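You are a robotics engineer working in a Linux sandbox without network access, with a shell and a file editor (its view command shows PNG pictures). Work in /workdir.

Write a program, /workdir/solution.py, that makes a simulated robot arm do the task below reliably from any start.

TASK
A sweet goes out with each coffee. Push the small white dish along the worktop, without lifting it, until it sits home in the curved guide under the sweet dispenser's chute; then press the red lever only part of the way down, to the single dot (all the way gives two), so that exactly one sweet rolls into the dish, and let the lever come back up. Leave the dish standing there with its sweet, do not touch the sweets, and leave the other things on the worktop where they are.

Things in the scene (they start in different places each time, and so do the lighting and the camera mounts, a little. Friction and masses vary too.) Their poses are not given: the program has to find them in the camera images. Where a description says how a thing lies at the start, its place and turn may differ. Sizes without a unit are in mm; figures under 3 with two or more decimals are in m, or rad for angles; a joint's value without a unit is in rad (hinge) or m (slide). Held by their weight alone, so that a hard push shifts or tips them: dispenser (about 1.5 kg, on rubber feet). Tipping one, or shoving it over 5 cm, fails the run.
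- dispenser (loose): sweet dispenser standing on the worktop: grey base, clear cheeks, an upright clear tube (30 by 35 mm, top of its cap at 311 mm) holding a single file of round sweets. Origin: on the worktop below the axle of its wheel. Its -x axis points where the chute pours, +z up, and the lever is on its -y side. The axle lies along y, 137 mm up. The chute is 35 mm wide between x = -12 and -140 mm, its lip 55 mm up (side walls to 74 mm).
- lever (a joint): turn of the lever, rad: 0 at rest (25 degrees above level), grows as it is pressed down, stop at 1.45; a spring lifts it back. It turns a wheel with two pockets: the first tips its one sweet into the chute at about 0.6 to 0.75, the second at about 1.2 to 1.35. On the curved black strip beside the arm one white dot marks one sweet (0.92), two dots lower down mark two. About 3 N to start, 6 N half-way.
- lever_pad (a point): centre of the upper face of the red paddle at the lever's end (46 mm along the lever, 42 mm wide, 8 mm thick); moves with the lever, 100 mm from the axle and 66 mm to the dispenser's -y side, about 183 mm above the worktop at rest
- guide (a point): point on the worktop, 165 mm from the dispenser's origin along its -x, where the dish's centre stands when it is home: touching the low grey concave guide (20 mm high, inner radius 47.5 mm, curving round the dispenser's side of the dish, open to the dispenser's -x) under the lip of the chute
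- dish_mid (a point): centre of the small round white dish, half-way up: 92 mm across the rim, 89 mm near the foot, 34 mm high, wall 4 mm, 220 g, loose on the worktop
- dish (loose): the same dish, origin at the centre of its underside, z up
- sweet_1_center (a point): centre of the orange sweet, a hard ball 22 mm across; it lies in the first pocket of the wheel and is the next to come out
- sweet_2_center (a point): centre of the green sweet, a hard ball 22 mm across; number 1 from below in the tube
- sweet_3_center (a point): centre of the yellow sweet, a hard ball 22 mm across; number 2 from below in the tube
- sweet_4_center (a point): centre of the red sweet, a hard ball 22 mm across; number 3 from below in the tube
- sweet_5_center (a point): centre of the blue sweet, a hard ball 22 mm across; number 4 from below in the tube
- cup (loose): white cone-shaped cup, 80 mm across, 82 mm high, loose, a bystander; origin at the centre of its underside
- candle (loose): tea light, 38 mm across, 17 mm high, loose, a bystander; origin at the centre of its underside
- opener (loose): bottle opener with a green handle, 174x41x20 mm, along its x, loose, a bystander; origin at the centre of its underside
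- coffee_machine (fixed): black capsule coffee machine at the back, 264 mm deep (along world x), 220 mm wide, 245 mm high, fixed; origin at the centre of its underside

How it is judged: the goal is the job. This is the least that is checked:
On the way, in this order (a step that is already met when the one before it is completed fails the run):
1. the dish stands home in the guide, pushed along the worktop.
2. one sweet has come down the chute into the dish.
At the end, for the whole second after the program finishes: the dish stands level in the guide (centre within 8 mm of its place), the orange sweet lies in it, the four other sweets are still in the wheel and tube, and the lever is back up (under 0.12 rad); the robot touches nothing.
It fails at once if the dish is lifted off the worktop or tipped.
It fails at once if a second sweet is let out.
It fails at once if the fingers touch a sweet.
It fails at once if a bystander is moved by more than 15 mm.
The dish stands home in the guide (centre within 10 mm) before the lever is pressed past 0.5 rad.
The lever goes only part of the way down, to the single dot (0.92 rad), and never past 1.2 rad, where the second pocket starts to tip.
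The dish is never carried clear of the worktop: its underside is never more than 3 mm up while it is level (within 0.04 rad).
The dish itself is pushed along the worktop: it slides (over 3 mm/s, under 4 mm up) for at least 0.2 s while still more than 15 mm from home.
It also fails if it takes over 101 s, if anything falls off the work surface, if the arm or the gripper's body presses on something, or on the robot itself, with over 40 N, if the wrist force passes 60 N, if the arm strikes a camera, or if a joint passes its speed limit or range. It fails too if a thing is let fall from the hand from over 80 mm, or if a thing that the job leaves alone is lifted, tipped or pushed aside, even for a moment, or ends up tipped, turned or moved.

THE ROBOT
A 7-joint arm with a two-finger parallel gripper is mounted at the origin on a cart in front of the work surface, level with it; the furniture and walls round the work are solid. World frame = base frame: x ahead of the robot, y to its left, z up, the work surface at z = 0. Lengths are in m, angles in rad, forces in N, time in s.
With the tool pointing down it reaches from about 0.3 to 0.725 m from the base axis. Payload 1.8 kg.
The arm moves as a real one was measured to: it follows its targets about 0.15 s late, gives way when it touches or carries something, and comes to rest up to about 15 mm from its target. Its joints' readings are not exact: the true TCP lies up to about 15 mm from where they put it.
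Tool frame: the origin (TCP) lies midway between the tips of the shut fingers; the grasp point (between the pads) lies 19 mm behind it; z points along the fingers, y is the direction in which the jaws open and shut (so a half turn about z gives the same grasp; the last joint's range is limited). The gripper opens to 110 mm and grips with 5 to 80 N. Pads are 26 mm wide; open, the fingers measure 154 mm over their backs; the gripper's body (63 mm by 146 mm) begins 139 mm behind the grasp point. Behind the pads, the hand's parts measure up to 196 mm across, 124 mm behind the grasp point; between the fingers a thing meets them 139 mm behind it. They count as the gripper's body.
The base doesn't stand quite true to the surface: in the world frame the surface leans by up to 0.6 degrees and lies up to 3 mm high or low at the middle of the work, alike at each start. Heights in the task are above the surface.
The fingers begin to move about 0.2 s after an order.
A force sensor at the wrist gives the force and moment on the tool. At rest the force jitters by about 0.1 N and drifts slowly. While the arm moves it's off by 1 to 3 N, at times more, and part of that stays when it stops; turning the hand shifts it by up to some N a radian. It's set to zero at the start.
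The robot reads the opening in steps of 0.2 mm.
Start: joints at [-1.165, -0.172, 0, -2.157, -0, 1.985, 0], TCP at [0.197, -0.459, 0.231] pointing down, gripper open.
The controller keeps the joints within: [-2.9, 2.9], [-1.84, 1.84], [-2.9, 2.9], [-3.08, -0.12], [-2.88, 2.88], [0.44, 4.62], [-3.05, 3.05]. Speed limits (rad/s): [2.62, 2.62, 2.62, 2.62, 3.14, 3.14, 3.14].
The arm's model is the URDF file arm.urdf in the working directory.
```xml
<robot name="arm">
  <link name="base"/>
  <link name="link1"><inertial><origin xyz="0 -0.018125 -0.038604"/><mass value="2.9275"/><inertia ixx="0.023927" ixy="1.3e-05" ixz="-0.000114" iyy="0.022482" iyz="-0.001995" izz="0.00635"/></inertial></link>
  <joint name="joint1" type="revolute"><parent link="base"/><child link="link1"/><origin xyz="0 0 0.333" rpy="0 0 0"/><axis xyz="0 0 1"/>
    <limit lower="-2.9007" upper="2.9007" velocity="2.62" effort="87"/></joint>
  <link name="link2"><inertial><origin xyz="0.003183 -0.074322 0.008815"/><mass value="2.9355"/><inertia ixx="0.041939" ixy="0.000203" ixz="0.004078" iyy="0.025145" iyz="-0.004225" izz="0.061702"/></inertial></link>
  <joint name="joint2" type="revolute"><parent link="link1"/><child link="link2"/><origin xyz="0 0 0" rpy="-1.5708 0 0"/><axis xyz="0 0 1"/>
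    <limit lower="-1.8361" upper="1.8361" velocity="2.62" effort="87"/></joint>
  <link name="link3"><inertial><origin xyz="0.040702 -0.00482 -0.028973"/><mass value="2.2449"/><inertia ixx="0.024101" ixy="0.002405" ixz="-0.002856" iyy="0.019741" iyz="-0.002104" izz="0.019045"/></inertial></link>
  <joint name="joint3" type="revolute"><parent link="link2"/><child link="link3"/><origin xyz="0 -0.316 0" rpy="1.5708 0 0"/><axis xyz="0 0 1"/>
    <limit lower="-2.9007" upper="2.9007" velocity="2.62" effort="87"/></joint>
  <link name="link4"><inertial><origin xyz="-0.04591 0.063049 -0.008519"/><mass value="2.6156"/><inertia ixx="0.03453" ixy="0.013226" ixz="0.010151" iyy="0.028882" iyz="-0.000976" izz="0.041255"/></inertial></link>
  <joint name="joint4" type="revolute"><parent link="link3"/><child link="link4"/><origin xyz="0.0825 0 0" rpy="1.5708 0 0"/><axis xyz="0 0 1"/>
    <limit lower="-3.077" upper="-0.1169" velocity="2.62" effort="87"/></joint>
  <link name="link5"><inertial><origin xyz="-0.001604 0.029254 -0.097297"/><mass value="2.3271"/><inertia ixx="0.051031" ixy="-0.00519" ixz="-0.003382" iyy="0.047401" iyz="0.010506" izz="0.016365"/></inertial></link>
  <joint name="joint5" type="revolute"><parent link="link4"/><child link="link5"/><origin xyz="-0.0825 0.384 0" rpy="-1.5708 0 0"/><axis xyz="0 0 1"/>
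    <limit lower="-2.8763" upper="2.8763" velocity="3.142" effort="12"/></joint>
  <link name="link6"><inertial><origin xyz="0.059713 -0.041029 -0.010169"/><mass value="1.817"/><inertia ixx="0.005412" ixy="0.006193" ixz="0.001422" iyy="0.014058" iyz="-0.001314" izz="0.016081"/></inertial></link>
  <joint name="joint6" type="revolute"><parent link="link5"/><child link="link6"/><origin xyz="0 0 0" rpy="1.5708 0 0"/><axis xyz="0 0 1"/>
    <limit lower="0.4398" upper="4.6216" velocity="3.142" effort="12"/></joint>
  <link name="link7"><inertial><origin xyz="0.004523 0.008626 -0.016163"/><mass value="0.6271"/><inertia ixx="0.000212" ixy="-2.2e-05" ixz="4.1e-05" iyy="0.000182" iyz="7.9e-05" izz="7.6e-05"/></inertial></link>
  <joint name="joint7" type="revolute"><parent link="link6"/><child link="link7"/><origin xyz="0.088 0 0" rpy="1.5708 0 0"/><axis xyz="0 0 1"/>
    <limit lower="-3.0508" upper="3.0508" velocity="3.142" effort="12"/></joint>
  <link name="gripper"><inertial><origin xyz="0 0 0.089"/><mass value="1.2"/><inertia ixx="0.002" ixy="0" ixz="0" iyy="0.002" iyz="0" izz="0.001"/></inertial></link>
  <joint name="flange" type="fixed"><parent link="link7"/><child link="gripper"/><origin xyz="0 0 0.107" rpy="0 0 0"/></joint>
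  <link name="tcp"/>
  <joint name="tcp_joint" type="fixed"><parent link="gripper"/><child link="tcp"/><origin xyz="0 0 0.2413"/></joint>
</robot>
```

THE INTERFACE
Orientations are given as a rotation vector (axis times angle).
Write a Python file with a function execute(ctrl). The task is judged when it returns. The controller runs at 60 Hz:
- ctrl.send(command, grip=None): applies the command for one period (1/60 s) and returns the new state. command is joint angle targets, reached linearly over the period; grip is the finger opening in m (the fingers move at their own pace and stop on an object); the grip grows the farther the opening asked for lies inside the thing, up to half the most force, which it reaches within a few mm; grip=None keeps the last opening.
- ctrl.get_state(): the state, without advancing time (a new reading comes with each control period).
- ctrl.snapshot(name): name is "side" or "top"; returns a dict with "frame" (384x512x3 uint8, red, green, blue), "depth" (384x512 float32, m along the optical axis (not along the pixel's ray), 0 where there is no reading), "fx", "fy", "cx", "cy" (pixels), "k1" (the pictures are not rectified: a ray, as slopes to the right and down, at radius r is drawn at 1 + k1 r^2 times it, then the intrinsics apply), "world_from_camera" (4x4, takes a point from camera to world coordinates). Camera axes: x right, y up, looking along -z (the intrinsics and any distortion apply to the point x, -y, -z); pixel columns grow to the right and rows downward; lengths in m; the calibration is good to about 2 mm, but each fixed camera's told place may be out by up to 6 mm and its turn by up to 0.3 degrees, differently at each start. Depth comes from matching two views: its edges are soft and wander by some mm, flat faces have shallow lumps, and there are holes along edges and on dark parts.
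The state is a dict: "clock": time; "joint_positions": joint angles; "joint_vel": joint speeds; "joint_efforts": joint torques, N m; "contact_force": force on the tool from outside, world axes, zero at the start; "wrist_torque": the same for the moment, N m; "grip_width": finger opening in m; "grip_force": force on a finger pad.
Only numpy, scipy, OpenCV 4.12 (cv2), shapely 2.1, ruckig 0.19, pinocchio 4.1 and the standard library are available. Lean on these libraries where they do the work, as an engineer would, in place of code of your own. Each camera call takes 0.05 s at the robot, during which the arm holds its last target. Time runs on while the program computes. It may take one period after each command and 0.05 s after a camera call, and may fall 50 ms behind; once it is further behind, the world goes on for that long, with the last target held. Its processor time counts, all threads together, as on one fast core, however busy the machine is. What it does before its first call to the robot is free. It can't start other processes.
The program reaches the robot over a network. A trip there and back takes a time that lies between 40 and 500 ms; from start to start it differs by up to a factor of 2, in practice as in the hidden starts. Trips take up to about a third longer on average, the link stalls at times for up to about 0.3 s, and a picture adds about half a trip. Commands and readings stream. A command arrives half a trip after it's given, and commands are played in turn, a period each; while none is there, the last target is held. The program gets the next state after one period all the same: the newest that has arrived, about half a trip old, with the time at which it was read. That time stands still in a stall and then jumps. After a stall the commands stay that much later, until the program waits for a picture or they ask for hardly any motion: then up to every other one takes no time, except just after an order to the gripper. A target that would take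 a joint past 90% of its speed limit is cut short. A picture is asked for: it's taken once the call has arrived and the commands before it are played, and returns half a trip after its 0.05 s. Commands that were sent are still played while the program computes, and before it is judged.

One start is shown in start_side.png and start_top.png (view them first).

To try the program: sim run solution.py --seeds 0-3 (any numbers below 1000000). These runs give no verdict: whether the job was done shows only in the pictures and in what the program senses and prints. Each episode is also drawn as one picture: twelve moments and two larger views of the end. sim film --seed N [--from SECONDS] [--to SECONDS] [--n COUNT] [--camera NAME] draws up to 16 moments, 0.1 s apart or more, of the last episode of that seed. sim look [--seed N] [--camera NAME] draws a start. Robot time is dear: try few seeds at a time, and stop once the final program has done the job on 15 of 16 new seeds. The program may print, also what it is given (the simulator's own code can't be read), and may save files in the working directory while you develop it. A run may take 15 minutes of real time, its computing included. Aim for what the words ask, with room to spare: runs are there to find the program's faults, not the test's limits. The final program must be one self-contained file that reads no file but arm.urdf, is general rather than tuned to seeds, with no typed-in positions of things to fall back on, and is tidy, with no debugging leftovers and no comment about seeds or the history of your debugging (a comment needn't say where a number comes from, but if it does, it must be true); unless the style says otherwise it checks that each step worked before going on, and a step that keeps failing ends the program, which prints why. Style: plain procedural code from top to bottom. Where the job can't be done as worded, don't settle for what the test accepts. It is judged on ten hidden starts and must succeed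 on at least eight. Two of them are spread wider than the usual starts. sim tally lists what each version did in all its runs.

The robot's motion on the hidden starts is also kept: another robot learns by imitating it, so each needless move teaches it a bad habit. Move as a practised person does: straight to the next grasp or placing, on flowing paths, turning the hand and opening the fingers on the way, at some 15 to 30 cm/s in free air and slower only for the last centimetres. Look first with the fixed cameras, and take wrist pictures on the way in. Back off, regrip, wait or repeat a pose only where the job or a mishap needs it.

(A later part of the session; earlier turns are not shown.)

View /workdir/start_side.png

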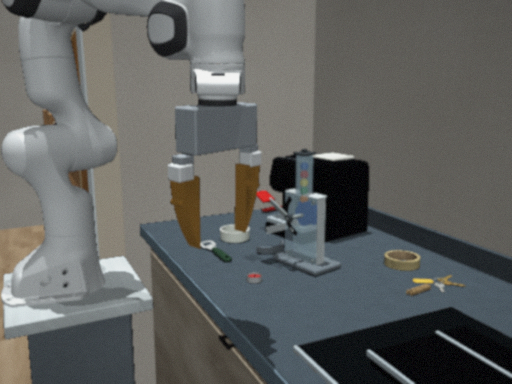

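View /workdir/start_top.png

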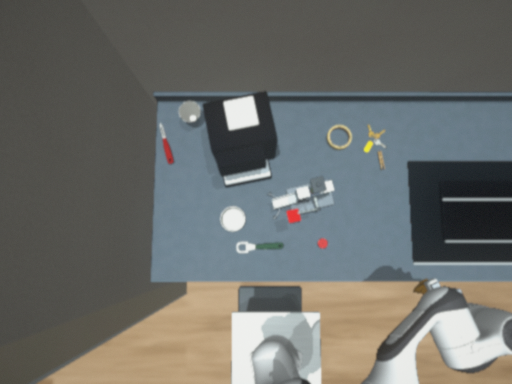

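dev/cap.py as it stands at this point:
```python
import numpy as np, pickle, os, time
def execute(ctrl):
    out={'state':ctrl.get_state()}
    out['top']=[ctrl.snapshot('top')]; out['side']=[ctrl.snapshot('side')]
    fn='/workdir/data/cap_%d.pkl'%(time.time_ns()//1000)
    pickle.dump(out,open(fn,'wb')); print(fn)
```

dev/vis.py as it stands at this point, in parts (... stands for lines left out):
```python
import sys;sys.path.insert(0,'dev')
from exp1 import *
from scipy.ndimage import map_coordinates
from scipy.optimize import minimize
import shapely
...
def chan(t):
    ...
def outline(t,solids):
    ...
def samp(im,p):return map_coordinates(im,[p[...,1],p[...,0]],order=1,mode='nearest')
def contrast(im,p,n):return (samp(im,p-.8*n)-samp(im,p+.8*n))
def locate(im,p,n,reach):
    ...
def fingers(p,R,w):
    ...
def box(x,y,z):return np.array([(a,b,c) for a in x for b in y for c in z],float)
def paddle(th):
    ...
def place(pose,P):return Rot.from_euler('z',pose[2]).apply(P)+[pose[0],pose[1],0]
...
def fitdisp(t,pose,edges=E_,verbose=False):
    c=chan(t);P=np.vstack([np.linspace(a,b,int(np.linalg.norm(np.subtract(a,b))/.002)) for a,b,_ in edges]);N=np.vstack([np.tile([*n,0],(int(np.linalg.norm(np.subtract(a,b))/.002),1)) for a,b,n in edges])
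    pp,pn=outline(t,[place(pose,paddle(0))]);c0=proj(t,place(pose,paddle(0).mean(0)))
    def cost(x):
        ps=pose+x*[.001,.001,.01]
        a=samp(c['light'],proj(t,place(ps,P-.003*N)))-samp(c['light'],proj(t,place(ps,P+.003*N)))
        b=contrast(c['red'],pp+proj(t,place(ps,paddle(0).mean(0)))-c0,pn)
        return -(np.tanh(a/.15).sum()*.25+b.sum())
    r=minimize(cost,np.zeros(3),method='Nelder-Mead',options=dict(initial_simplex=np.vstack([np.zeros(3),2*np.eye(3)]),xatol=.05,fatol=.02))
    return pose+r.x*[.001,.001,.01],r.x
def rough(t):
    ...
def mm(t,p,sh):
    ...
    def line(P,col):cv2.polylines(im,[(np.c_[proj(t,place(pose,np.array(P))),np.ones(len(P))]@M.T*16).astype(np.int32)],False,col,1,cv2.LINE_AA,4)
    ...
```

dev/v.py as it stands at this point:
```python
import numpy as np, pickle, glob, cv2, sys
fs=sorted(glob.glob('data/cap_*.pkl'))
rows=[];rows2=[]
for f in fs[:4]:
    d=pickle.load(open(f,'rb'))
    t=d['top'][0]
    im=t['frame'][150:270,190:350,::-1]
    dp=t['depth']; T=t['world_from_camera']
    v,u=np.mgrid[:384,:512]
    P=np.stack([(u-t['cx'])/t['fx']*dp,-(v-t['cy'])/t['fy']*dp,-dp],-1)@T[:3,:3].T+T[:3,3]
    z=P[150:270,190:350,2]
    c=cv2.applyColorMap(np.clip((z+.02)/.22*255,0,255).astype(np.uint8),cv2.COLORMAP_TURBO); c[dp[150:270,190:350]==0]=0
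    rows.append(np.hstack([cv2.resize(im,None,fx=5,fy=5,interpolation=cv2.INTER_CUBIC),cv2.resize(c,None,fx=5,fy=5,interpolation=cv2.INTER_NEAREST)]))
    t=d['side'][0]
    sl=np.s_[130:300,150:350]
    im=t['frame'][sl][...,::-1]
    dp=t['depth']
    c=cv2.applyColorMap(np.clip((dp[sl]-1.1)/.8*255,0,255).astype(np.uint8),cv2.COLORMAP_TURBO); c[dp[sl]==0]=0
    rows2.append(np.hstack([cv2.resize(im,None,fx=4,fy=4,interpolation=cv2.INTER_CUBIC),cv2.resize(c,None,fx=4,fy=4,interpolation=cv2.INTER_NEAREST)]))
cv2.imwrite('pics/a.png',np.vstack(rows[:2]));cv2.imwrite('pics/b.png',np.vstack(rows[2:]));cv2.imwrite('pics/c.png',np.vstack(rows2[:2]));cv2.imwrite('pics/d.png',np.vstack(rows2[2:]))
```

```bash
cd /workdir; cat > solution.py <<'E'
"""Push the dish home under the sweet dispenser, then press the lever to the single dot.

Places are in the scene frame: the top camera's world frame, levelled so that the worktop is z = 0.
A dispenser pose is (x, y, yaw). A hand pose is (x, y, z, yaw, lean, roll): the TCP, the heading of
the tool's x axis, how far the hand leans back from that heading, and how far it leans to its right.
"""
from itertools import product
from types import SimpleNamespace

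import cv2
import numpy as np
import pinocchio as pin
import shapely
from scipy.ndimage import convolve1d, map_coordinates
from scipy.optimize import minimize
from scipy.spatial import cKDTree
from scipy.spatial.transform import Rotation

RATE = 60
UP = np.array([0.0, 0.0, 1.0])
MODEL = pin.buildModelFromUrdf("arm.urdf")
DATA = MODEL.createData()
TCP = MODEL.getFrameId("tcp")

# The dispenser, in its own frame.
HOME = np.array([-0.165, 0.0, 0.0])
GUIDE_TIPS = np.array([[-0.148, 0.043], [-0.148, -0.043]])
AXLE = np.array([0.0, 0.0, 0.137])
PAD_RADIUS, PAD_SIDE, PAD_HEIGHT = 0.100, -0.066, 0.183
CAP_HEIGHT = 0.305
LEVER_REST = np.radians(25)
ONE_SWEET = 0.92
# Edges of the pale chute and housing: one end, the other end, outward direction.
PALE_EDGES = [
    ((-0.138, 0.0185, 0.058), (-0.085, 0.0185, 0.078), (0, 1, 0)),
    ((-0.138, -0.0185, 0.056), (-0.075, -0.0185, 0.082), (0, -1, 0)),
    ((-0.140, -0.016, 0.055), (-0.140, 0.016, 0.055), (-1, 0, 0)),
    ((-0.058, 0.020, 0.195), (-0.030, 0.020, 0.195), (0, 1, 0)),
    ((-0.058, -0.020, 0.195), (-0.025, -0.020, 0.195), (0, -1, 0)),
    ((0.035, 0.020, 0.195), (0.060, 0.020, 0.195), (0, 1, 0)),
    ((0.025, -0.020, 0.195), (0.060, -0.020, 0.195), (0, -1, 0)),
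    ((0.062, -0.017, 0.195), (0.062, 0.017, 0.195), (1, 0, 0)),
]
DISH_RADIUS, DISH_HEIGHT = 0.046, 0.034

# The hand, in the tool frame. A finger's profile is (thickness, distance behind the tip).
FINGER_HALF_WIDTH = 0.013
FINGER_PROFILE = [(0, 0), (0.003, 0), (0.0125, 0.022), (0.0235, 0.047), (0.032, 0.075),
                  (0.037, 0.090), (0.038, 0.119), (0, 0.119)]
# Boxes round the half-open fingers, their carriages and the body: (x range, y range, z range).
HAND_BOXES = np.array([
    [(-0.013, 0.013), (-0.045, 0.045), (-0.035, 0.0)],
    [(-0.013, 0.013), (-0.060, 0.060), (-0.075, -0.035)],
    [(-0.016, 0.016), (-0.070, 0.070), (-0.158, -0.075)],
    [(-0.0315, 0.0315), (-0.073, 0.073), (-0.235, -0.158)],
])
# Spheres round the forearm and wrist: joint number, centre in that joint's frame, radius.
ARM_SPHERES = [(5, (0, 0, -0.22), 0.065), (5, (0, 0.08, -0.10), 0.045), (5, (0, 0.085, 0), 0.060),
               (6, (0, 0, 0), 0.060), (6, (0.088, 0.045, 0), 0.055), (6, (0.088, -0.025, 0), 0.050),
               (7, (0, 0, 0.08), 0.050), (7, (0.048, 0.048, 0.082), 0.035)]

PUSH_OPENING = 0.054    # the two fingertips cradle the dish, which keeps it centred
PUSH_HEIGHT = 0.018     # of the fingertips' leading corners
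LOOK_SHORT = 0.022      # the dish is sighted once more this far short of home
SEAT_SQUEEZE = 0.004    # travel asked for beyond home, so that the dish rests on the guide
LEVER_GIVE = 0.008      # the arm yields about this much to the pressed lever
WALL_MARGIN = 0.025
FAST, BRISK, SLOW, CREEP = 0.28, 0.15, 0.08, 0.025


class StepFailed(Exception):
    pass


def require(condition, reason):
    if not condition:
        raise StepFailed(reason)


# ---------------------------------------------------------------- geometry

def box(xs, ys, zs):
    return np.array(list(product(xs, ys, zs)), float)


def heading(yaw):
    return np.array([np.cos(yaw), np.sin(yaw), 0.0])


def to_scene(dispenser, points):
    return points @ pin.rpy.rpyToMatrix(0, 0, dispenser[2]).T + [*dispenser[:2], 0]


def to_dispenser(dispenser, points):
    return (points - [*dispenser[:2], 0]) @ pin.rpy.rpyToMatrix(0, 0, dispenser[2])


def bezier(a, b, c, d, count=30):
    t = np.linspace(0, 1, count)[:, None]
    return (1 - t) ** 3 * a + 3 * (1 - t) ** 2 * t * b + 3 * (1 - t) * t ** 2 * c + t ** 3 * d


def shifted(pose, step):
    return pose + np.r_[step, 0, 0, 0]


def hand_rotation(pose):
    return pin.rpy.rpyToMatrix(np.pi + pose[5], -pose[4], pose[3])


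def paddle_corners(dispenser, angle):
    level = box((-PAD_RADIUS - 0.023, -PAD_RADIUS + 0.023),
                (PAD_SIDE - 0.021, PAD_SIDE + 0.021), (-0.004, 0.004))
    return to_scene(dispenser, level @ pin.rpy.rpyToMatrix(0, LEVER_REST - angle, 0).T + AXLE)


def finger_corners(position, rotation, opening):
    return [np.array([(x, side * (opening / 2 + thickness), -back)
                      for x in (-FINGER_HALF_WIDTH, FINGER_HALF_WIDTH)
                      for thickness, back in FINGER_PROFILE]) @ rotation.T + position
            for side in (-1, 1)]


def rim_points(centre):
    angles = np.linspace(0, 2 * np.pi, 48, endpoint=False)
    ring = DISH_RADIUS * np.c_[np.cos(angles), np.sin(angles), np.zeros(48)]
    return ring + [*centre[:2], DISH_HEIGHT]


# ---------------------------------------------------------------- cameras

def pixel_rays(view, pixels):
    """Scene directions through the pixels, scaled to unit depth."""
    drawn = (pixels - [view.cx, view.cy]) / [view.fx, view.fy]
    slopes = drawn
    for _ in range(2):
        slopes = drawn / (1 + view.k1 * (slopes ** 2).sum(-1, keepdims=True))
    local = np.stack([slopes[..., 0], -slopes[..., 1], -np.ones(slopes.shape[:-1])], -1)
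    return local @ view.mount[:3, :3].T


def project(view, points):
    local = (points - view.mount[:3, 3]) @ view.mount[:3, :3]
    slopes = local[..., :2] / local[..., 2:] * [-1, 1]
    drawn = slopes * (1 + view.k1 * (slopes ** 2).sum(-1, keepdims=True))
    return drawn * [view.fx, view.fy] + [view.cx, view.cy]


def point_at_height(view, pixels, height):
    rays, eye = pixel_rays(view, pixels), view.mount[:3, 3]
    return eye + rays * (height - eye[2]) / rays[..., 2:]


def point_cloud(view):
    """A scene point for each pixel, NaN where there is no depth."""
    pixels = np.indices(view.depth.shape)[::-1].transpose(1, 2, 0)
    return view.mount[:3, 3] + pixel_rays(view, pixels) * view.depth[..., None]


def take_view(ctrl, name, mount=None):
    """A picture with its feature images. Without a known mount, the told one is levelled."""
    shot = ctrl.snapshot(name)
    red, green, blue = cv2.split(shot["frame"].astype(np.float32))
    view = SimpleNamespace(
        fx=shot["fx"], fy=shot["fy"], cx=shot["cx"], cy=shot["cy"], k1=shot["k1"],
        mount=np.array(shot["world_from_camera"]) if mount is None else mount,
        depth=np.where(shot["depth"] > 0, shot["depth"], np.nan),
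        light=np.sqrt((red + green + blue) / 765),
        red=np.clip((red - np.maximum(green, blue)) / (red + 20), 0, 1),
        green=np.clip((green - np.maximum(red, blue)) / (green + 20), 0, 1),
        amber=np.clip((np.minimum(red, 1.6 * green) - blue) / (red + 20), 0, 1))
    if mount is None:
        view.mount = levelling(point_cloud(view)) @ view.mount
    return view


def levelling(cloud):
    """The small transform that puts the worktop in front of the robot at z = 0."""
    x, y, z = np.moveaxis(cloud, -1, 0)
    points = cloud[(abs(z) < 0.03) & (x > 0.3) & (x < 0.8) & (abs(y) < 0.45)][::3]
    require(len(points) > 500, "the worktop is not in view")
    for _ in range(5):
        centre = points.mean(0)
        slope = np.linalg.lstsq((points - centre)[:, :2], points[:, 2] - centre[2], rcond=None)[0]
        normal = np.r_[-slope, 1]
        heights = (points - centre) @ normal
        points = points[abs(heights) < 2.5 * heights.std()]
    transform = np.eye(4)
    transform[:3, :3] = Rotation.align_vectors(UP, normal)[0].as_matrix()
    transform[:3, 3] = [*centre[:2], 0] - transform[:3, :3] @ centre
    return transform


def sample(image, pixels):
    return map_coordinates(image, [pixels[..., 1], pixels[..., 0]], order=1, mode="nearest")


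def outline(view, solids):
    """Pixels round the silhouette of some convex solids, and their outward normals."""
    hulls = [shapely.MultiPoint(project(view, corners)).convex_hull for corners in solids]
    pixels, normals = [], []
    for part in shapely.get_parts(shapely.orient_polygons(shapely.union_all(hulls))):
        steps = np.linspace(0, 1, int(part.exterior.length), endpoint=False)
        ring = shapely.get_coordinates(part.exterior.interpolate(steps, normalized=True))
        along = np.roll(ring, -1, 0) - np.roll(ring, 1, 0)
        pixels.append(ring)
        normals.append(along[:, ::-1] * [1, -1] / np.linalg.norm(along, axis=1, keepdims=True))
    return np.vstack(pixels), np.vstack(normals)


def contrast(image, pixels, normals):
    """How much stronger the image is just inside an outline than just outside it."""
    step = sample(image, pixels - 0.8 * normals) - sample(image, pixels + 0.8 * normals)
    return np.tanh(step / 0.3).mean(-1)


def match_outline(view, image, solids, reach):
    """The pixel shift, within reach, that lays the solids' outline on the image, and its contrast."""
    pixels, normals = outline(view, solids)
    best = np.zeros(2)
    for step, count in ((1, reach), (0.25, 4), (0.06, 3)):
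        shifts = best + step * np.mgrid[-count:count + 1, -count:count + 1].reshape(2, -1).T
        scores = contrast(image, pixels + shifts[:, None], normals)
        best = shifts[scores.argmax()]
    return best, scores.max()


def across_view(view, point, shift):
    """The displacement of a point, at constant depth, that moves it by a pixel shift."""
    eye = view.mount[:3, 3]
    depth = (eye - point) @ view.mount[:3, 2]
    return eye + depth * pixel_rays(view, project(view, point) + shift) - point


# ---------------------------------------------------------------- finding things

def find_wall(cloud):
    """The y of the wall at the worktop's left end."""
    x, y, z = np.moveaxis(cloud, -1, 0)
    wall = y[(z > 0.35) & (x > 0.3) & (x < 0.9) & (y > 0.2)]
    require(len(wall) > 200, "the side wall is not in view")
    return np.median(wall)


def find_dispenser(top, cloud):
    """Place the dispenser roughly by its red paddle and its cap, then fit its edges."""
    raised_red = (top.red > 0.4) & (abs(cloud[..., 2] - PAD_HEIGHT) < 0.03)
    require(raised_red.sum() > 25, "the red lever is not in view")
    pad = np.median(cloud[raised_red], 0)
    near = np.linalg.norm(cloud[..., :2] - pad[:2], axis=-1) < 0.15
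    on_cap = near & (abs(cloud[..., 2] - CAP_HEIGHT) < 0.02)
    require(on_cap.sum() > 30, "the dispenser's cap is not in view")
    to_cap = cloud[on_cap].mean(0) - pad
    local_pad = np.array([-PAD_RADIUS * np.cos(LEVER_REST), PAD_SIDE, 0])
    yaw = np.arctan2(to_cap[1], to_cap[0]) - np.arctan2(-local_pad[1], -local_pad[0])
    origin = pad - to_scene((0, 0, yaw), local_pad)
    return fit_dispenser(top, np.r_[origin[:2], yaw])


def fit_dispenser(top, guess):
    edges = [np.linspace(a, b, int(np.linalg.norm(np.subtract(a, b)) / 0.002)) for a, b, _ in PALE_EDGES]
    outward = 0.003 * np.repeat([edge[2] for edge in PALE_EDGES], [len(e) for e in edges], 0)
    inside, outside = np.vstack(edges) - outward, np.vstack(edges) + outward
    pixels, normals = outline(top, [paddle_corners(guess, 0)])
    pixels -= project(top, paddle_corners(guess, 0).mean(0))
    scale = np.array([0.001, 0.001, 0.01])

    def misfit(change):
        pose = guess + change * scale
        pale = (sample(top.light, project(top, to_scene(pose, inside)))
                - sample(top.light, project(top, to_scene(pose, outside))))
        red = contrast(top.red, pixels + project(top, paddle_corners(pose, 0).mean(0)), normals)
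        return -np.tanh(pale / 0.15).mean() - 0.7 * red

    simplex = np.vstack([np.zeros(3), 2 * np.eye(3)])
    fit = minimize(misfit, simplex[0], method="Nelder-Mead",
                   options={"initial_simplex": simplex, "xatol": 0.05, "fatol": 1e-3})
    require(fit.fun < -0.55, "the dispenser's outline cannot be made out")
    return guess + fit.x * scale


def find_dish(top, cloud, dispenser):
    """The dish is the palest low disc in front of the guide."""
    size = np.ptp(project(top, rim_points(to_scene(dispenser, HOME)))[:, 0])
    disc = cv2.getStructuringElement(cv2.MORPH_ELLIPSE, (int(size) | 1,) * 2)
    paleness = cv2.filter2D(top.light, -1, disc / disc.sum())
    tall = cv2.dilate((cloud[..., 2] > 0.045).astype(np.uint8), disc[4:-4, 4:-4]) > 0
    x, y, _ = np.moveaxis(to_dispenser(dispenser, cloud) - HOME, -1, 0)
    candidates = (x < 0) & (x > -0.35) & (abs(y) < 0.16) & (cloud[..., 2] > -0.02) & ~tall
    require(candidates.any(), "there is no free worktop in front of the guide")
    row, column = np.unravel_index(np.argmax(paleness * candidates), paleness.shape)
    return fit_dish(top, point_at_height(top, np.array([column, row]), DISH_HEIGHT))


def fit_dish(top, guess):
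    shift, score = match_outline(top, top.light, [rim_points(guess)], 5)
    require(score > 0.12, "the dish's rim cannot be made out")
    centre = np.r_[guess[:2], DISH_HEIGHT]
    return point_at_height(top, project(top, centre) + shift, DISH_HEIGHT) * [1, 1, 0]


def find_low_things(top, cloud, dispenser, dish):
    """Points, in the dispenser's frame, of whatever the sliding dish has to keep clear of."""
    thin_and_pale = cv2.morphologyEx(top.light, cv2.MORPH_TOPHAT, np.ones((7, 7))) > 0.14 * top.light
    flat = ((thin_and_pale | (top.green > 0.12) | (top.red > 0.3)) & (cloud[..., 2] < 0.03))
    points = np.vstack([point_at_height(top, np.argwhere(flat)[:, ::-1], 0.01),
                        cloud[(cloud[..., 2] > 0.03) & (cloud[..., 2] < 0.10)]])
    points = points[np.linalg.norm(points[:, :2] - dish[:2], axis=1) > DISH_RADIUS + 0.01]
    points = to_dispenser(dispenser, points)[:, :2]
    return points[(points[:, 0] < HOME[0]) & (np.linalg.norm(points - HOME[:2], axis=1) > DISH_RADIUS)]


def register_side_view(side, dispenser, wall):
    """Shift the side camera so that it agrees with the top one on the paddle and the wall."""
    paddle = paddle_corners(dispenser, 0)
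    shift, score = match_outline(side, side.red, [paddle], 10)
    require(score > 0.2, "the side camera does not see the lever")
    side.mount[:3, 3] -= across_view(side, paddle.mean(0), shift)
    sight = paddle.mean(0) - side.mount[:3, 3]
    side.mount[:3, 3] += sight / sight[1] * (wall - find_wall(point_cloud(side)))


def sight_hand(side, position, rotation, opening):
    """Where the hand is seen, less where the joints put it: fingers by colour, range by the body."""
    shift, score = match_outline(side, side.amber, finger_corners(position, rotation, opening), 11)
    require(score > 0.12, "the side camera does not see the fingers")
    error = across_view(side, position, shift)
    face = box([HAND_BOXES[-1, 0, 1]], np.linspace(-0.055, 0.055, 12), np.linspace(-0.22, -0.175, 6))
    face = face @ rotation.T + position + error
    depths = (side.mount[:3, 3] - face) @ side.mount[:3, 2]
    farther = sample(side.depth, project(side, face)) - depths
    farther = farther[abs(farther) < 0.04]
    require(len(farther) > 8, "the side camera does not see the gripper's body")
    return error + np.median(farther) * pixel_rays(side, project(side, position))


def lever_angle(side, dispenser, low, high):
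    angles = np.arange(low, high, 0.01)
    scores = [contrast(side.red, *outline(side, [paddle_corners(dispenser, a)])) for a in angles]
    return angles[np.argmax(scores)] if max(scores) > 0.1 else None


def sweet_in_dish(top, dish):
    inside = box(np.linspace(-0.036, 0.036, 25), np.linspace(-0.036, 0.036, 25), [0.015])
    inside = inside[np.linalg.norm(inside[:, :2], axis=1) < 0.037] + dish
    return (sample(top.amber, project(top, inside)) > 0.3).sum() >= 3


# ---------------------------------------------------------------- the arm

def forward(joints):
    pin.framesForwardKinematics(MODEL, DATA, joints)
    return DATA.oMf[TCP].translation.copy(), DATA.oMf[TCP].rotation.copy()


def inverse(joints, position, rotation, rounds=3):
    """Joints for a TCP pose, found from nearby joints, easing the elbow upright."""
    for _ in range(rounds):
        at, turned = forward(joints)
        error = np.r_[position - at, pin.log3(rotation @ turned.T)]
        jacobian = pin.computeFrameJacobian(MODEL, DATA, joints, TCP, pin.LOCAL_WORLD_ALIGNED)
        ease = -0.02 * joints[2] * np.eye(7)[2]
        step = np.linalg.solve(jacobian @ jacobian.T + 1e-5 * np.eye(6), error - jacobian @ ease)
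        joints = joints + ease + jacobian.T @ step
    return joints


def start_arm(ctrl):
    """The arm's record: its last joint target and hand pose, and two corrections.

    offset: the hand's place in the scene less its place by the joint readings.
    trim: what is added to the targets to make up for sag and friction.
    """
    joints = np.array(ctrl.get_state()["joint_positions"])
    position, rotation = forward(joints)
    roll, pitch, yaw = pin.rpy.matrixToRpy(rotation)
    pose = np.r_[position, yaw, -pitch, roll % (2 * np.pi) - np.pi]
    return SimpleNamespace(ctrl=ctrl, joints=joints, pose=pose, offset=np.zeros(3), trim=np.zeros(3))


def hand_position(arm):
    return forward(np.array(arm.ctrl.get_state()["joint_positions"]))[0] + arm.offset


def retrim(arm, trim):
    """Change the trim without moving the arm."""
    arm.pose = shifted(arm.pose, arm.trim - trim)
    arm.trim = trim


def settle(arm, seconds=0.2):
    for _ in range(int(seconds * RATE)):
        arm.ctrl.send(arm.joints)


def glide(arm, legs, force_limit, blend=0.4, steer=False, grip=None, grip_above=0.0):
    """One flowing move through legs of (poses, speed), corners rounded over `blend` seconds.

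    With steer, the hand's drift across the path is trimmed away. The grip is ordered once the hand
    is above grip_above. Returns False if the move was cut short by the force limit.
    """
    poses = np.vstack([arm.pose] + [leg for leg, _ in legs])
    speeds = np.concatenate([np.full(len(np.atleast_2d(leg)), speed) for leg, speed in legs])
    times = np.r_[0, np.cumsum(np.linalg.norm(np.diff(poses[:, :3], axis=0), axis=1) / speeds)]
    ticks = np.arange(-blend / 2, times[-1] + blend / 2 + 1 / RATE, 1 / RATE)
    path = np.column_stack([np.interp(ticks, times, column) for column in poses.T])
    window = np.hanning(int(blend * RATE) | 1)
    path = convolve1d(path, window / window.sum(), axis=0, mode="nearest")
    force_before = np.array(arm.ctrl.get_state()["contact_force"])
    for tick, pose in enumerate(path):
        arm.pose = pose
        arm.joints = inverse(arm.joints, pose[:3] + arm.trim - arm.offset, hand_rotation(pose))
        state = arm.ctrl.send(arm.joints, grip if pose[2] > grip_above else None)
        if np.linalg.norm(state["contact_force"] - force_before) > force_limit:
            return False
        if steer and tick > 1:
            drift = hand_position(arm) - path[:tick + 1, :3]
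            nearest = np.argmin(np.linalg.norm(drift, axis=1))
            if nearest > 0:
                arm.trim = arm.trim - 1.2 / RATE * drift[nearest]
    return True


# ---------------------------------------------------------------- planning

def hand_clearance(pose, points):
    local = (points - pose[:3]) @ hand_rotation(pose)
    beyond = abs(local[:, None] - HAND_BOXES.mean(-1)) - np.ptp(HAND_BOXES, axis=-1) / 2
    return np.linalg.norm(np.maximum(beyond, 0), axis=-1).min(initial=1.0)


def leftmost(pose):
    """The greatest y of the forearm, wrist and gripper's body with the hand at a pose."""
    bearing = np.arctan2(pose[1], pose[0])
    joints = np.array([bearing, 0.3, 0, -2.0, 0, 2.3, bearing - pose[3]])
    rotation = hand_rotation(pose)
    forward(inverse(joints, pose[:3], rotation, rounds=8))
    spheres = [DATA.oMi[joint].act(np.array(centre, float))[1] + radius
               for joint, centre, radius in ARM_SPHERES]
    corners = np.vstack([box(*ranges) for ranges in HAND_BOXES[2:]]) @ rotation.T + pose[:3]
    return max(*spheres, corners[:, 1].max())


def plan_route(dispenser, dish, low_things):
    """The straightest curve for the dish's centre that enters the guide and passes other things."""
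    start, end = to_dispenser(dispenser, dish), HOME
    things = cKDTree(np.vstack([low_things, [9.0, 9.0]]))

    def cost(route):
        gaps = things.query(route[:, :2])[0] - DISH_RADIUS
        tips = np.linalg.norm(route[:, None, :2] - GUIDE_TIPS, axis=-1) - DISH_RADIUS
        steps = np.diff(route, axis=0)
        bearings = np.arctan2(steps[:, 1], steps[:, 0])
        return (1e4 * np.mean(np.maximum(0.015 - gaps, 0) ** 2) + 1e5 * np.mean(np.minimum(tips, 0) ** 2)
                + np.mean(bearings ** 2) + 0.5 * bearings[-1] ** 2)

    first, second = np.linspace(start, end, 4)[1:3]
    sways = np.linspace(-0.04, 0.04, 17)[:, None] * [0, 1, 0]
    routes = [bezier(start, first + a, second + b, end) for a in sways[::2] for b in sways]
    return to_scene(dispenser, min(routes, key=cost))


def pushing_pose(dish, yaw, lean, roll):
    """The hand pose with both fingertips on the dish: low on its wall if leaning back, else on its rim."""
    height = PUSH_HEIGHT - FINGER_HALF_WIDTH * abs(np.sin(lean)) * (lean > 0)
    ahead = max(FINGER_HALF_WIDTH * np.cos(lean),
                FINGER_HALF_WIDTH / np.cos(lean) - (DISH_HEIGHT - height) * np.tan(lean))
    ahead += np.sqrt(DISH_RADIUS ** 2 - (PUSH_OPENING / 2) ** 2)
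    return np.r_[dish - ahead * heading(yaw) + height * UP, yaw, lean, roll]


def plan_push(top, route, dispenser, wall, tall_things):
    """Hand poses: hovering, lowered behind the dish, and along the route until just short of home.

    The hand leans back to let the top camera see the dish, but no more than the wall allows,
    and leans aside if it would pass too near something tall.
    """
    route = route[np.linalg.norm(route - route[-1], axis=1) > LOOK_SHORT]
    require(len(route) > 1, "the dish is already in the guide")
    setting_off = to_dispenser(dispenser, route[1]) - to_dispenser(dispenser, route[0])
    yaws = np.linspace(0.6 * np.arctan2(setting_off[1], setting_off[0]), 0, len(route)) + dispenser[2]
    sight = route[-1] - top.mount[:3, 3]
    wanted_lean = np.radians(20) - np.arctan2(sight @ heading(dispenser[2]), sight[2] * -1) * -1

    def approach(lean, roll):
        touching = pushing_pose(route[0], yaws[0], lean, roll)
        gap = np.clip((wall - touching[1] - 2 * FINGER_HALF_WIDTH) / 2, 0.008, 0.016)
        lowered = shifted(touching, -gap * heading(yaws[0]))
        return [shifted(lowered, -0.05 * hand_rotation(lowered)[:, 2]), lowered]

    def clear_lean(poses_for, most):
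        for lean in np.arange(most, np.radians(-32), -np.radians(2)):
            if max(map(leftmost, poses_for(lean))) < wall - WALL_MARGIN:
                return lean
        raise StepFailed("there is no room for the hand between the dish and the wall")

    for roll in np.radians([0, 3, 6, 9, 12, 15]):
        last_lean = clear_lean(lambda lean: [pushing_pose(route[-1], yaws[-1], lean, roll)], wanted_lean)
        first_lean = clear_lean(lambda lean: approach(lean, roll), last_lean)
        leans = np.linspace(first_lean, last_lean, len(route))
        poses = approach(first_lean, roll) + [pushing_pose(*row, roll) for row in zip(route, yaws, leans)]
        seated = pushing_pose(to_scene(dispenser, HOME), yaws[-1], last_lean, roll)
        clearance = min(hand_clearance(pose, tall_things) for pose in poses[::3] + [seated])
        if clearance > 0.025:
            break
    require(clearance > 0.005, "there is no room for the hand beside the dish's route")
    return poses[0], poses[1], np.array(poses[2:])


def plan_flight(start, hover, tall_things):
    """The lowest arc from the start to the hovering pose that clears the things on the worktop."""
    for rise, inset in product(np.arange(0.15, 0.50, 0.05), (0.04, 0.10)):
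        outbound = start + (hover - start) * [0.2, 0.4, 0, 0.5, 0.1, 0.3]
        outbound[2] = max(start[2], hover[2] + rise)
        inbound = shifted(hover, [-inset, -0.03, rise])
        arc = bezier(start, outbound, inbound, hover, 40)
        margin = min(0.05, 0.8 * hand_clearance(hover, tall_things))
        if all(hand_clearance(pose, tall_things) > margin for pose in arc[::2]):
            return arc[1:]
    raise StepFailed("there is no clear way to the dish")


def pressing_pose(dispenser, angle):
    """The upright hand with its shut fingertips on the paddle, rocking over them without sliding."""
    slope = LEVER_REST - angle
    corner = FINGER_HALF_WIDTH * np.sign(slope)
    contact = pin.rpy.rpyToMatrix(0, slope, 0) @ np.array([-PAD_RADIUS - corner, PAD_SIDE, 0.004])
    give = LEVER_GIVE * angle / ONE_SWEET
    return np.r_[to_scene(dispenser, AXLE + contact + [corner, 0, -give]), dispenser[2], 0, 0]


def lever_arc(dispenser, start, end):
    return np.array([pressing_pose(dispenser, angle) for angle in np.linspace(start, end, 20)])


# ---------------------------------------------------------------- the job

def survey(ctrl):
    top = take_view(ctrl, "top")
    cloud = point_cloud(top)
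    dispenser = find_dispenser(top, cloud)
    dish = find_dish(top, cloud, dispenser)
    wall = find_wall(cloud)
    x, y, z = np.moveaxis(cloud, -1, 0)
    nearby = np.linalg.norm(cloud[..., :2] - (dish[:2] + dispenser[:2]) / 2, axis=-1) < 0.35
    tall_things = cloud[nearby & (z > 0.045) & (z < 0.33) & (x > 0.3) & (y < wall - 0.03)][::2]
    return SimpleNamespace(top=top, dispenser=dispenser, dish=dish, wall=wall, tall_things=tall_things,
                           low_things=find_low_things(top, cloud, dispenser, dish))


def reach_behind_dish(arm, scene, hover):
    """Fly to just above the pushing place, and learn there where the hand really is."""
    arc = plan_flight(arm.pose, hover, scene.tall_things)
    arrived = glide(arm, [(arc[:-2], FAST), (arc[-2:], BRISK)], 12, blend=0.6, grip=PUSH_OPENING)
    require(arrived, "the hand met something on its way to the dish")
    settle(arm)
    scene.side = take_view(arm.ctrl, "side")
    state = arm.ctrl.get_state()
    position, rotation = forward(np.array(state["joint_positions"]))
    register_side_view(scene.side, scene.dispenser, scene.wall)
    arm.offset = sight_hand(scene.side, position, rotation, state["grip_width"])
    sag = arm.pose[2] - position[2]
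    arm.pose = shifted(arm.pose, arm.offset)
    retrim(arm, np.clip(sag, 0, 0.005) * UP)


def push_dish_home(arm, scene, lowered, stroke):
    """Push the dish nearly home, sight it, and ease it into the guide."""
    pushed = glide(arm, [(lowered, SLOW), (stroke[0], 0.6 * SLOW), (stroke[1:], SLOW)], 8, steer=True)
    require(pushed, "the hand or the dish met something on the way to the guide")
    settle(arm)
    retrim(arm, arm.trim + arm.pose[:3] - hand_position(arm))
    nominal = pushing_pose(np.zeros(3), *arm.pose[3:])[:3] * [1, 1, 0]
    top = take_view(arm.ctrl, "top", scene.top.mount)
    scene.dish = fit_dish(top, hand_position(arm) - nominal)
    retrim(arm, arm.trim + arm.pose[:3] - hand_position(arm))
    error = (scene.dish + nominal - hand_position(arm)) * [1, 1, 0]
    arm.offset = arm.offset + error
    arm.pose = shifted(arm.pose, error)

    for _ in range(3):
        goal = arm.pose.copy()
        beyond = to_scene(scene.dispenser, HOME + [SEAT_SQUEEZE, 0, 0])
        goal[:2] = (hand_position(arm) + beyond - scene.dish)[:2]
        glide(arm, [(goal, CREEP)], 4, steer=True)
        settle(arm)
        top = take_view(arm.ctrl, "top", scene.top.mount)
        scene.dispenser = fit_dispenser(top, scene.dispenser)
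        scene.dish = fit_dish(top, hand_position(arm) - nominal)
        miss = np.linalg.norm(to_dispenser(scene.dispenser, scene.dish) - HOME)
        if miss < 0.0045:
            print(f"The dish is home, {1000 * miss:.1f} mm from its place.")
            return
    require(miss < 0.007, f"the dish stays {1000 * miss:.0f} mm from home")


def press_lever(arm, scene):
    """Leave the dish, shut the fingers on the way, and press the lever to the single dot."""
    dispenser = scene.dispenser
    retrim(arm, arm.trim * UP)
    clear = shifted(arm.pose, -0.022 * heading(dispenser[2]))
    touching = pressing_pose(dispenser, 0)
    above = shifted(touching, 0.015 * UP)
    rising = shifted(clear, 0.17 * UP - 0.01 * heading(dispenser[2]))
    turning = shifted(above, 0.09 * UP - 0.04 * heading(dispenser[2]))
    legs = [(clear, SLOW), (bezier(clear, rising, turning, above)[1:], 0.8 * FAST),
            (touching, 0.6 * SLOW), (lever_arc(dispenser, 0, ONE_SWEET)[1:], 0.8 * SLOW)]
    require(glide(arm, legs, 16, grip=0.0, grip_above=0.05), "the hand met something other than the lever")

    asked = ONE_SWEET
    for _ in range(3):
        settle(arm, 0.3)
        angle = lever_angle(take_view(arm.ctrl, "side", scene.side.mount), dispenser, 0.55, 1.3)
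        if angle is None or angle > ONE_SWEET - 0.05:
            break
        asked = min(asked + ONE_SWEET - angle, ONE_SWEET + 0.18)
        glide(arm, [(pressing_pose(dispenser, asked), CREEP)], 8)
    return asked, angle


def release_lever(arm, scene, asked):
    """Let the lever rise under the fingers, and lift the hand clear."""
    arc = lever_arc(scene.dispenser, asked, 0)
    away = shifted(arc[-1], 0.05 * UP)
    glide(arm, [(arc[1:], 1.3 * SLOW), (away, BRISK)], 16)
    settle(arm)


def check_result(arm, scene):
    angle = lever_angle(take_view(arm.ctrl, "side", scene.side.mount), scene.dispenser, -0.1, 0.5)
    require(angle is not None and angle < 0.12, "the lever has not come back up")
    top = take_view(arm.ctrl, "top", scene.top.mount)
    require(sweet_in_dish(top, scene.dish), "no sweet can be seen in the dish")
    print("The sweet is in the dish and the lever is back up.")


def execute(ctrl):
    try:
        scene = survey(ctrl)
        arm = start_arm(ctrl)
        route = plan_route(scene.dispenser, scene.dish, scene.low_things)
        hover, lowered, stroke = plan_push(scene.top, route, scene.dispenser, scene.wall, scene.tall_things)
        reach_behind_dish(arm, scene, hover)
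        push_dish_home(arm, scene, lowered, stroke)
        asked, angle = press_lever(arm, scene)
        release_lever(arm, scene, asked)
        require(angle is not None, "the lever was not seen to go down")
        print(f"The lever went down to {angle:.2f} rad.")
        check_result(arm, scene)
    except StepFailed as reason:
        print(f"Stopped: {reason}.")
E
sed -i 's/np.radians(20) - np.arctan2(sight @ heading(dispenser\[2\]), sight\[2\] \* -1) \* -1/np.radians(20) + np.arctan2(sight @ heading(dispenser[2]), -sight[2])/' solution.py
cat > dev/off.py <<'E'
import sys,pickle,time,glob;sys.path.insert(0,'.')
from solution import *
np.set_printoptions(linewidth=200,suppress=True,precision=1)
class C:
    def __init__(s,d):s.d=d
    def snapshot(s,n):return s.d[n][0]
    def get_state(s):return s.d['state']
ims=[]
gx,gy=np.meshgrid(np.arange(-.46,.06,.001),np.arange(.18,-.16,-.001))
for f in sorted(glob.glob('data/s*.pkl'),key=lambda f:int(f[6:-4])):
    c=C(pickle.load(open(f,'rb')));t0=time.process_time()
    sc=survey(c);t1=time.process_time();arm=start_arm(c);route=plan_route(sc.dispenser,sc.dish,sc.low_things)
    h,l,st=plan_push(sc.top,route,sc.dispenser,sc.wall,sc.tall_things);arc=plan_flight(arm.pose,h,sc.tall_things);t2=time.process_time()
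    q=arm.joints;Q=[];lm=[]
    for p in np.vstack([arc,l,st]):
        q=inverse(q,p[:3],hand_rotation(p),6);Q.append(q);forward(q);lm.append(max(DATA.oMi[j].act(np.array(c_,float))[1]+r for j,c_,r in ARM_SPHERES))
    Q=np.array(Q)
    print(f[5:-4],sc.dispenser*[1000,1000,57.3],sc.dish[:2]*1000,'ang',np.degrees(h[3:]),np.degrees(st[-1,3:]),'zmax %.2f wallgap %.0f q7 %.2f q4 %.2f t %.2f %.2f'%(arc[:,2].max(),1000*(sc.wall-max(lm)),Q[:,6].max(),Q[:,3].min(),t1-t0,t2-t1))
    uv=project(sc.top,to_scene(sc.dispenser,np.stack([gx,gy,gx*0+.02],-1))).astype(np.float32)
    im=cv2.remap(c.d['top'][0]['frame'][...,::-1],uv[...,0],uv[...,1],cv2.INTER_CUBIC)
    px=lambda p:(int((p[0]+.46)*1000),int((.18-p[1])*1000))
    for p in sc.low_things:cv2.circle(im,px(p),1,(255,0,255))
    R=to_dispenser(sc.dispenser,route)
    for p in R:cv2.circle(im,px(p),1,(0,0,255))
    for p in R[[0,15,22,-1]]:cv2.circle(im,px(p),46,(0,255,0))
    for p in to_dispenser(sc.dispenser,np.vstack([arc,l,st])[:,:3]):cv2.circle(im,px(p),1,(255,255,0))
    cv2.putText(im,f[5:-4],(5,20),0,.7,(0,255,255),2);ims.append(im)
while len(ims)%4:ims.append(ims[0]*0)
cv2.imwrite('pics/a.png',np.vstack([np.hstack(ims[i:i+4]) for i in range(0,len(ims),4)]))
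E
for s in 51 55 70 72; do sim run dev/cap.py --seeds $s >/dev/null; mv data/cap_* data/s$s.pkl; done
OMP_NUM_THREADS=1 python dev/off.py
```

View /workdir/pics/a.png

```text
s0 [538.3  20.6 -95.6] [530.1 332.7] ang [-86.4  -3.7   0. ] [-95.5  14.3   0. ] zmax 0.23 wallgap 50 q7 2.35 q4 -2.68 t 0.10 0.05
s1 [494.1  58.  -73.8] [425.7 370. ] ang [-78.6  -7.5   0. ] [-73.8  14.5   0. ] zmax 0.23 wallgap 45 q7 2.30 q4 -2.76 t 0.12 0.06
s2 [499.8 -22.9 -93.1] [506.1 300.3] ang [-90.6   3.7   0. ] [-93.1  15.7   0. ] zmax 0.25 wallgap 40 q7 2.47 q4 -2.62 t 0.11 0.04
s3 [566.8 -11.5 -82.5] [483.9 297.3] ang [-73.    4.2   0. ] [-82.5  16.2   0. ] zmax 0.23 wallgap 37 q7 2.22 q4 -2.72 t 0.08 0.03
s4 [ 534.3 -136.6  -93.7] [572.3 160.6] ang [-98.6  20.3   0. ] [-93.7  20.3   0. ] zmax 0.24 wallgap 60 q7 2.53 q4 -2.61 t 0.08 0.04
s9 [ 534.7 -144.2  -78. ] [456.9 135.9] ang [-50.   22.1  12. ] [-78.   22.1  12. ] zmax 0.23 wallgap 168 q7 1.81 q4 -2.99 t 0.08 0.04
s11 [523.3 -14.6 -95.4] [586.9 282.4] ang [-104.3    3.1    0. ] [-95.4  15.1   0. ] zmax 0.28 wallgap 53 q7 2.55 q4 -2.49 t 0.08 0.05
s15 [ 504.2 -155.3  -94.5] [513.3 122.4] ang [-90.5  20.4   6. ] [-94.5  20.4   6. ] zmax 0.24 wallgap 61 q7 2.26 q4 -2.71 t 0.08 0.05
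s20 [ 591.9 -165.6  -83.3] [551.7 160.1] ang [-104.3   20.7   12. ] [-83.3  22.7  12. ] zmax 0.23 wallgap 32 q7 2.87 q4 -2.73 t 0.08 0.05
s23 [558.6  25.  -93.8] [535.9 316.5] ang [-82.4  -0.    0. ] [-93.8  14.    0. ] zmax 0.23 wallgap 46 q7 2.32 q4 -2.69 t 0.08 0.03
s25 [ 558.7 -117.7  -86.8] [532.3 190.7] ang [-84.7  18.6   0. ] [-86.7  20.6   0. ] zmax 0.23 wallgap 36 q7 2.44 q4 -2.70 t 0.08 0.03
s26 [ 501.6 -124.   -79.5] [429.3 147.4] ang [-73.   20.3   0. ] [-79.5  20.3   0. ] zmax 0.23 wallgap 79 q7 2.49 q4 -2.82 t 0.08 0.02
s51 [525.8  49.3 -90.4] [546.8 348.2] ang [-95.3  -6.4   0. ] [-90.4  13.6   0. ] zmax 0.28 wallgap 48 q7 2.39 q4 -2.49 t 0.08 0.05
s55 [483.1 -37.4 -90.3] [480.8 275.5] ang [-89.4   7.3   0. ] [-90.3  17.3   0. ] zmax 0.25 wallgap -28 q7 2.19 q4 -2.67 t 0.08 0.04
s70 [507.   38.8 -73.7] [387.2 346.6] ang [-67.6   0.1   0. ] [-73.7  16.1   0. ] zmax 0.23 wallgap -25 q7 1.93 q4 -2.79 t 0.08 0.04
s72 [ 540.3 -144.   -92.6] [594.4 176.8] ang [-101.2   20.7    3. ] [-92.6  20.7   3. ] zmax 0.24 wallgap 34 q7 2.56 q4 -2.58 t 0.08 0.04
```

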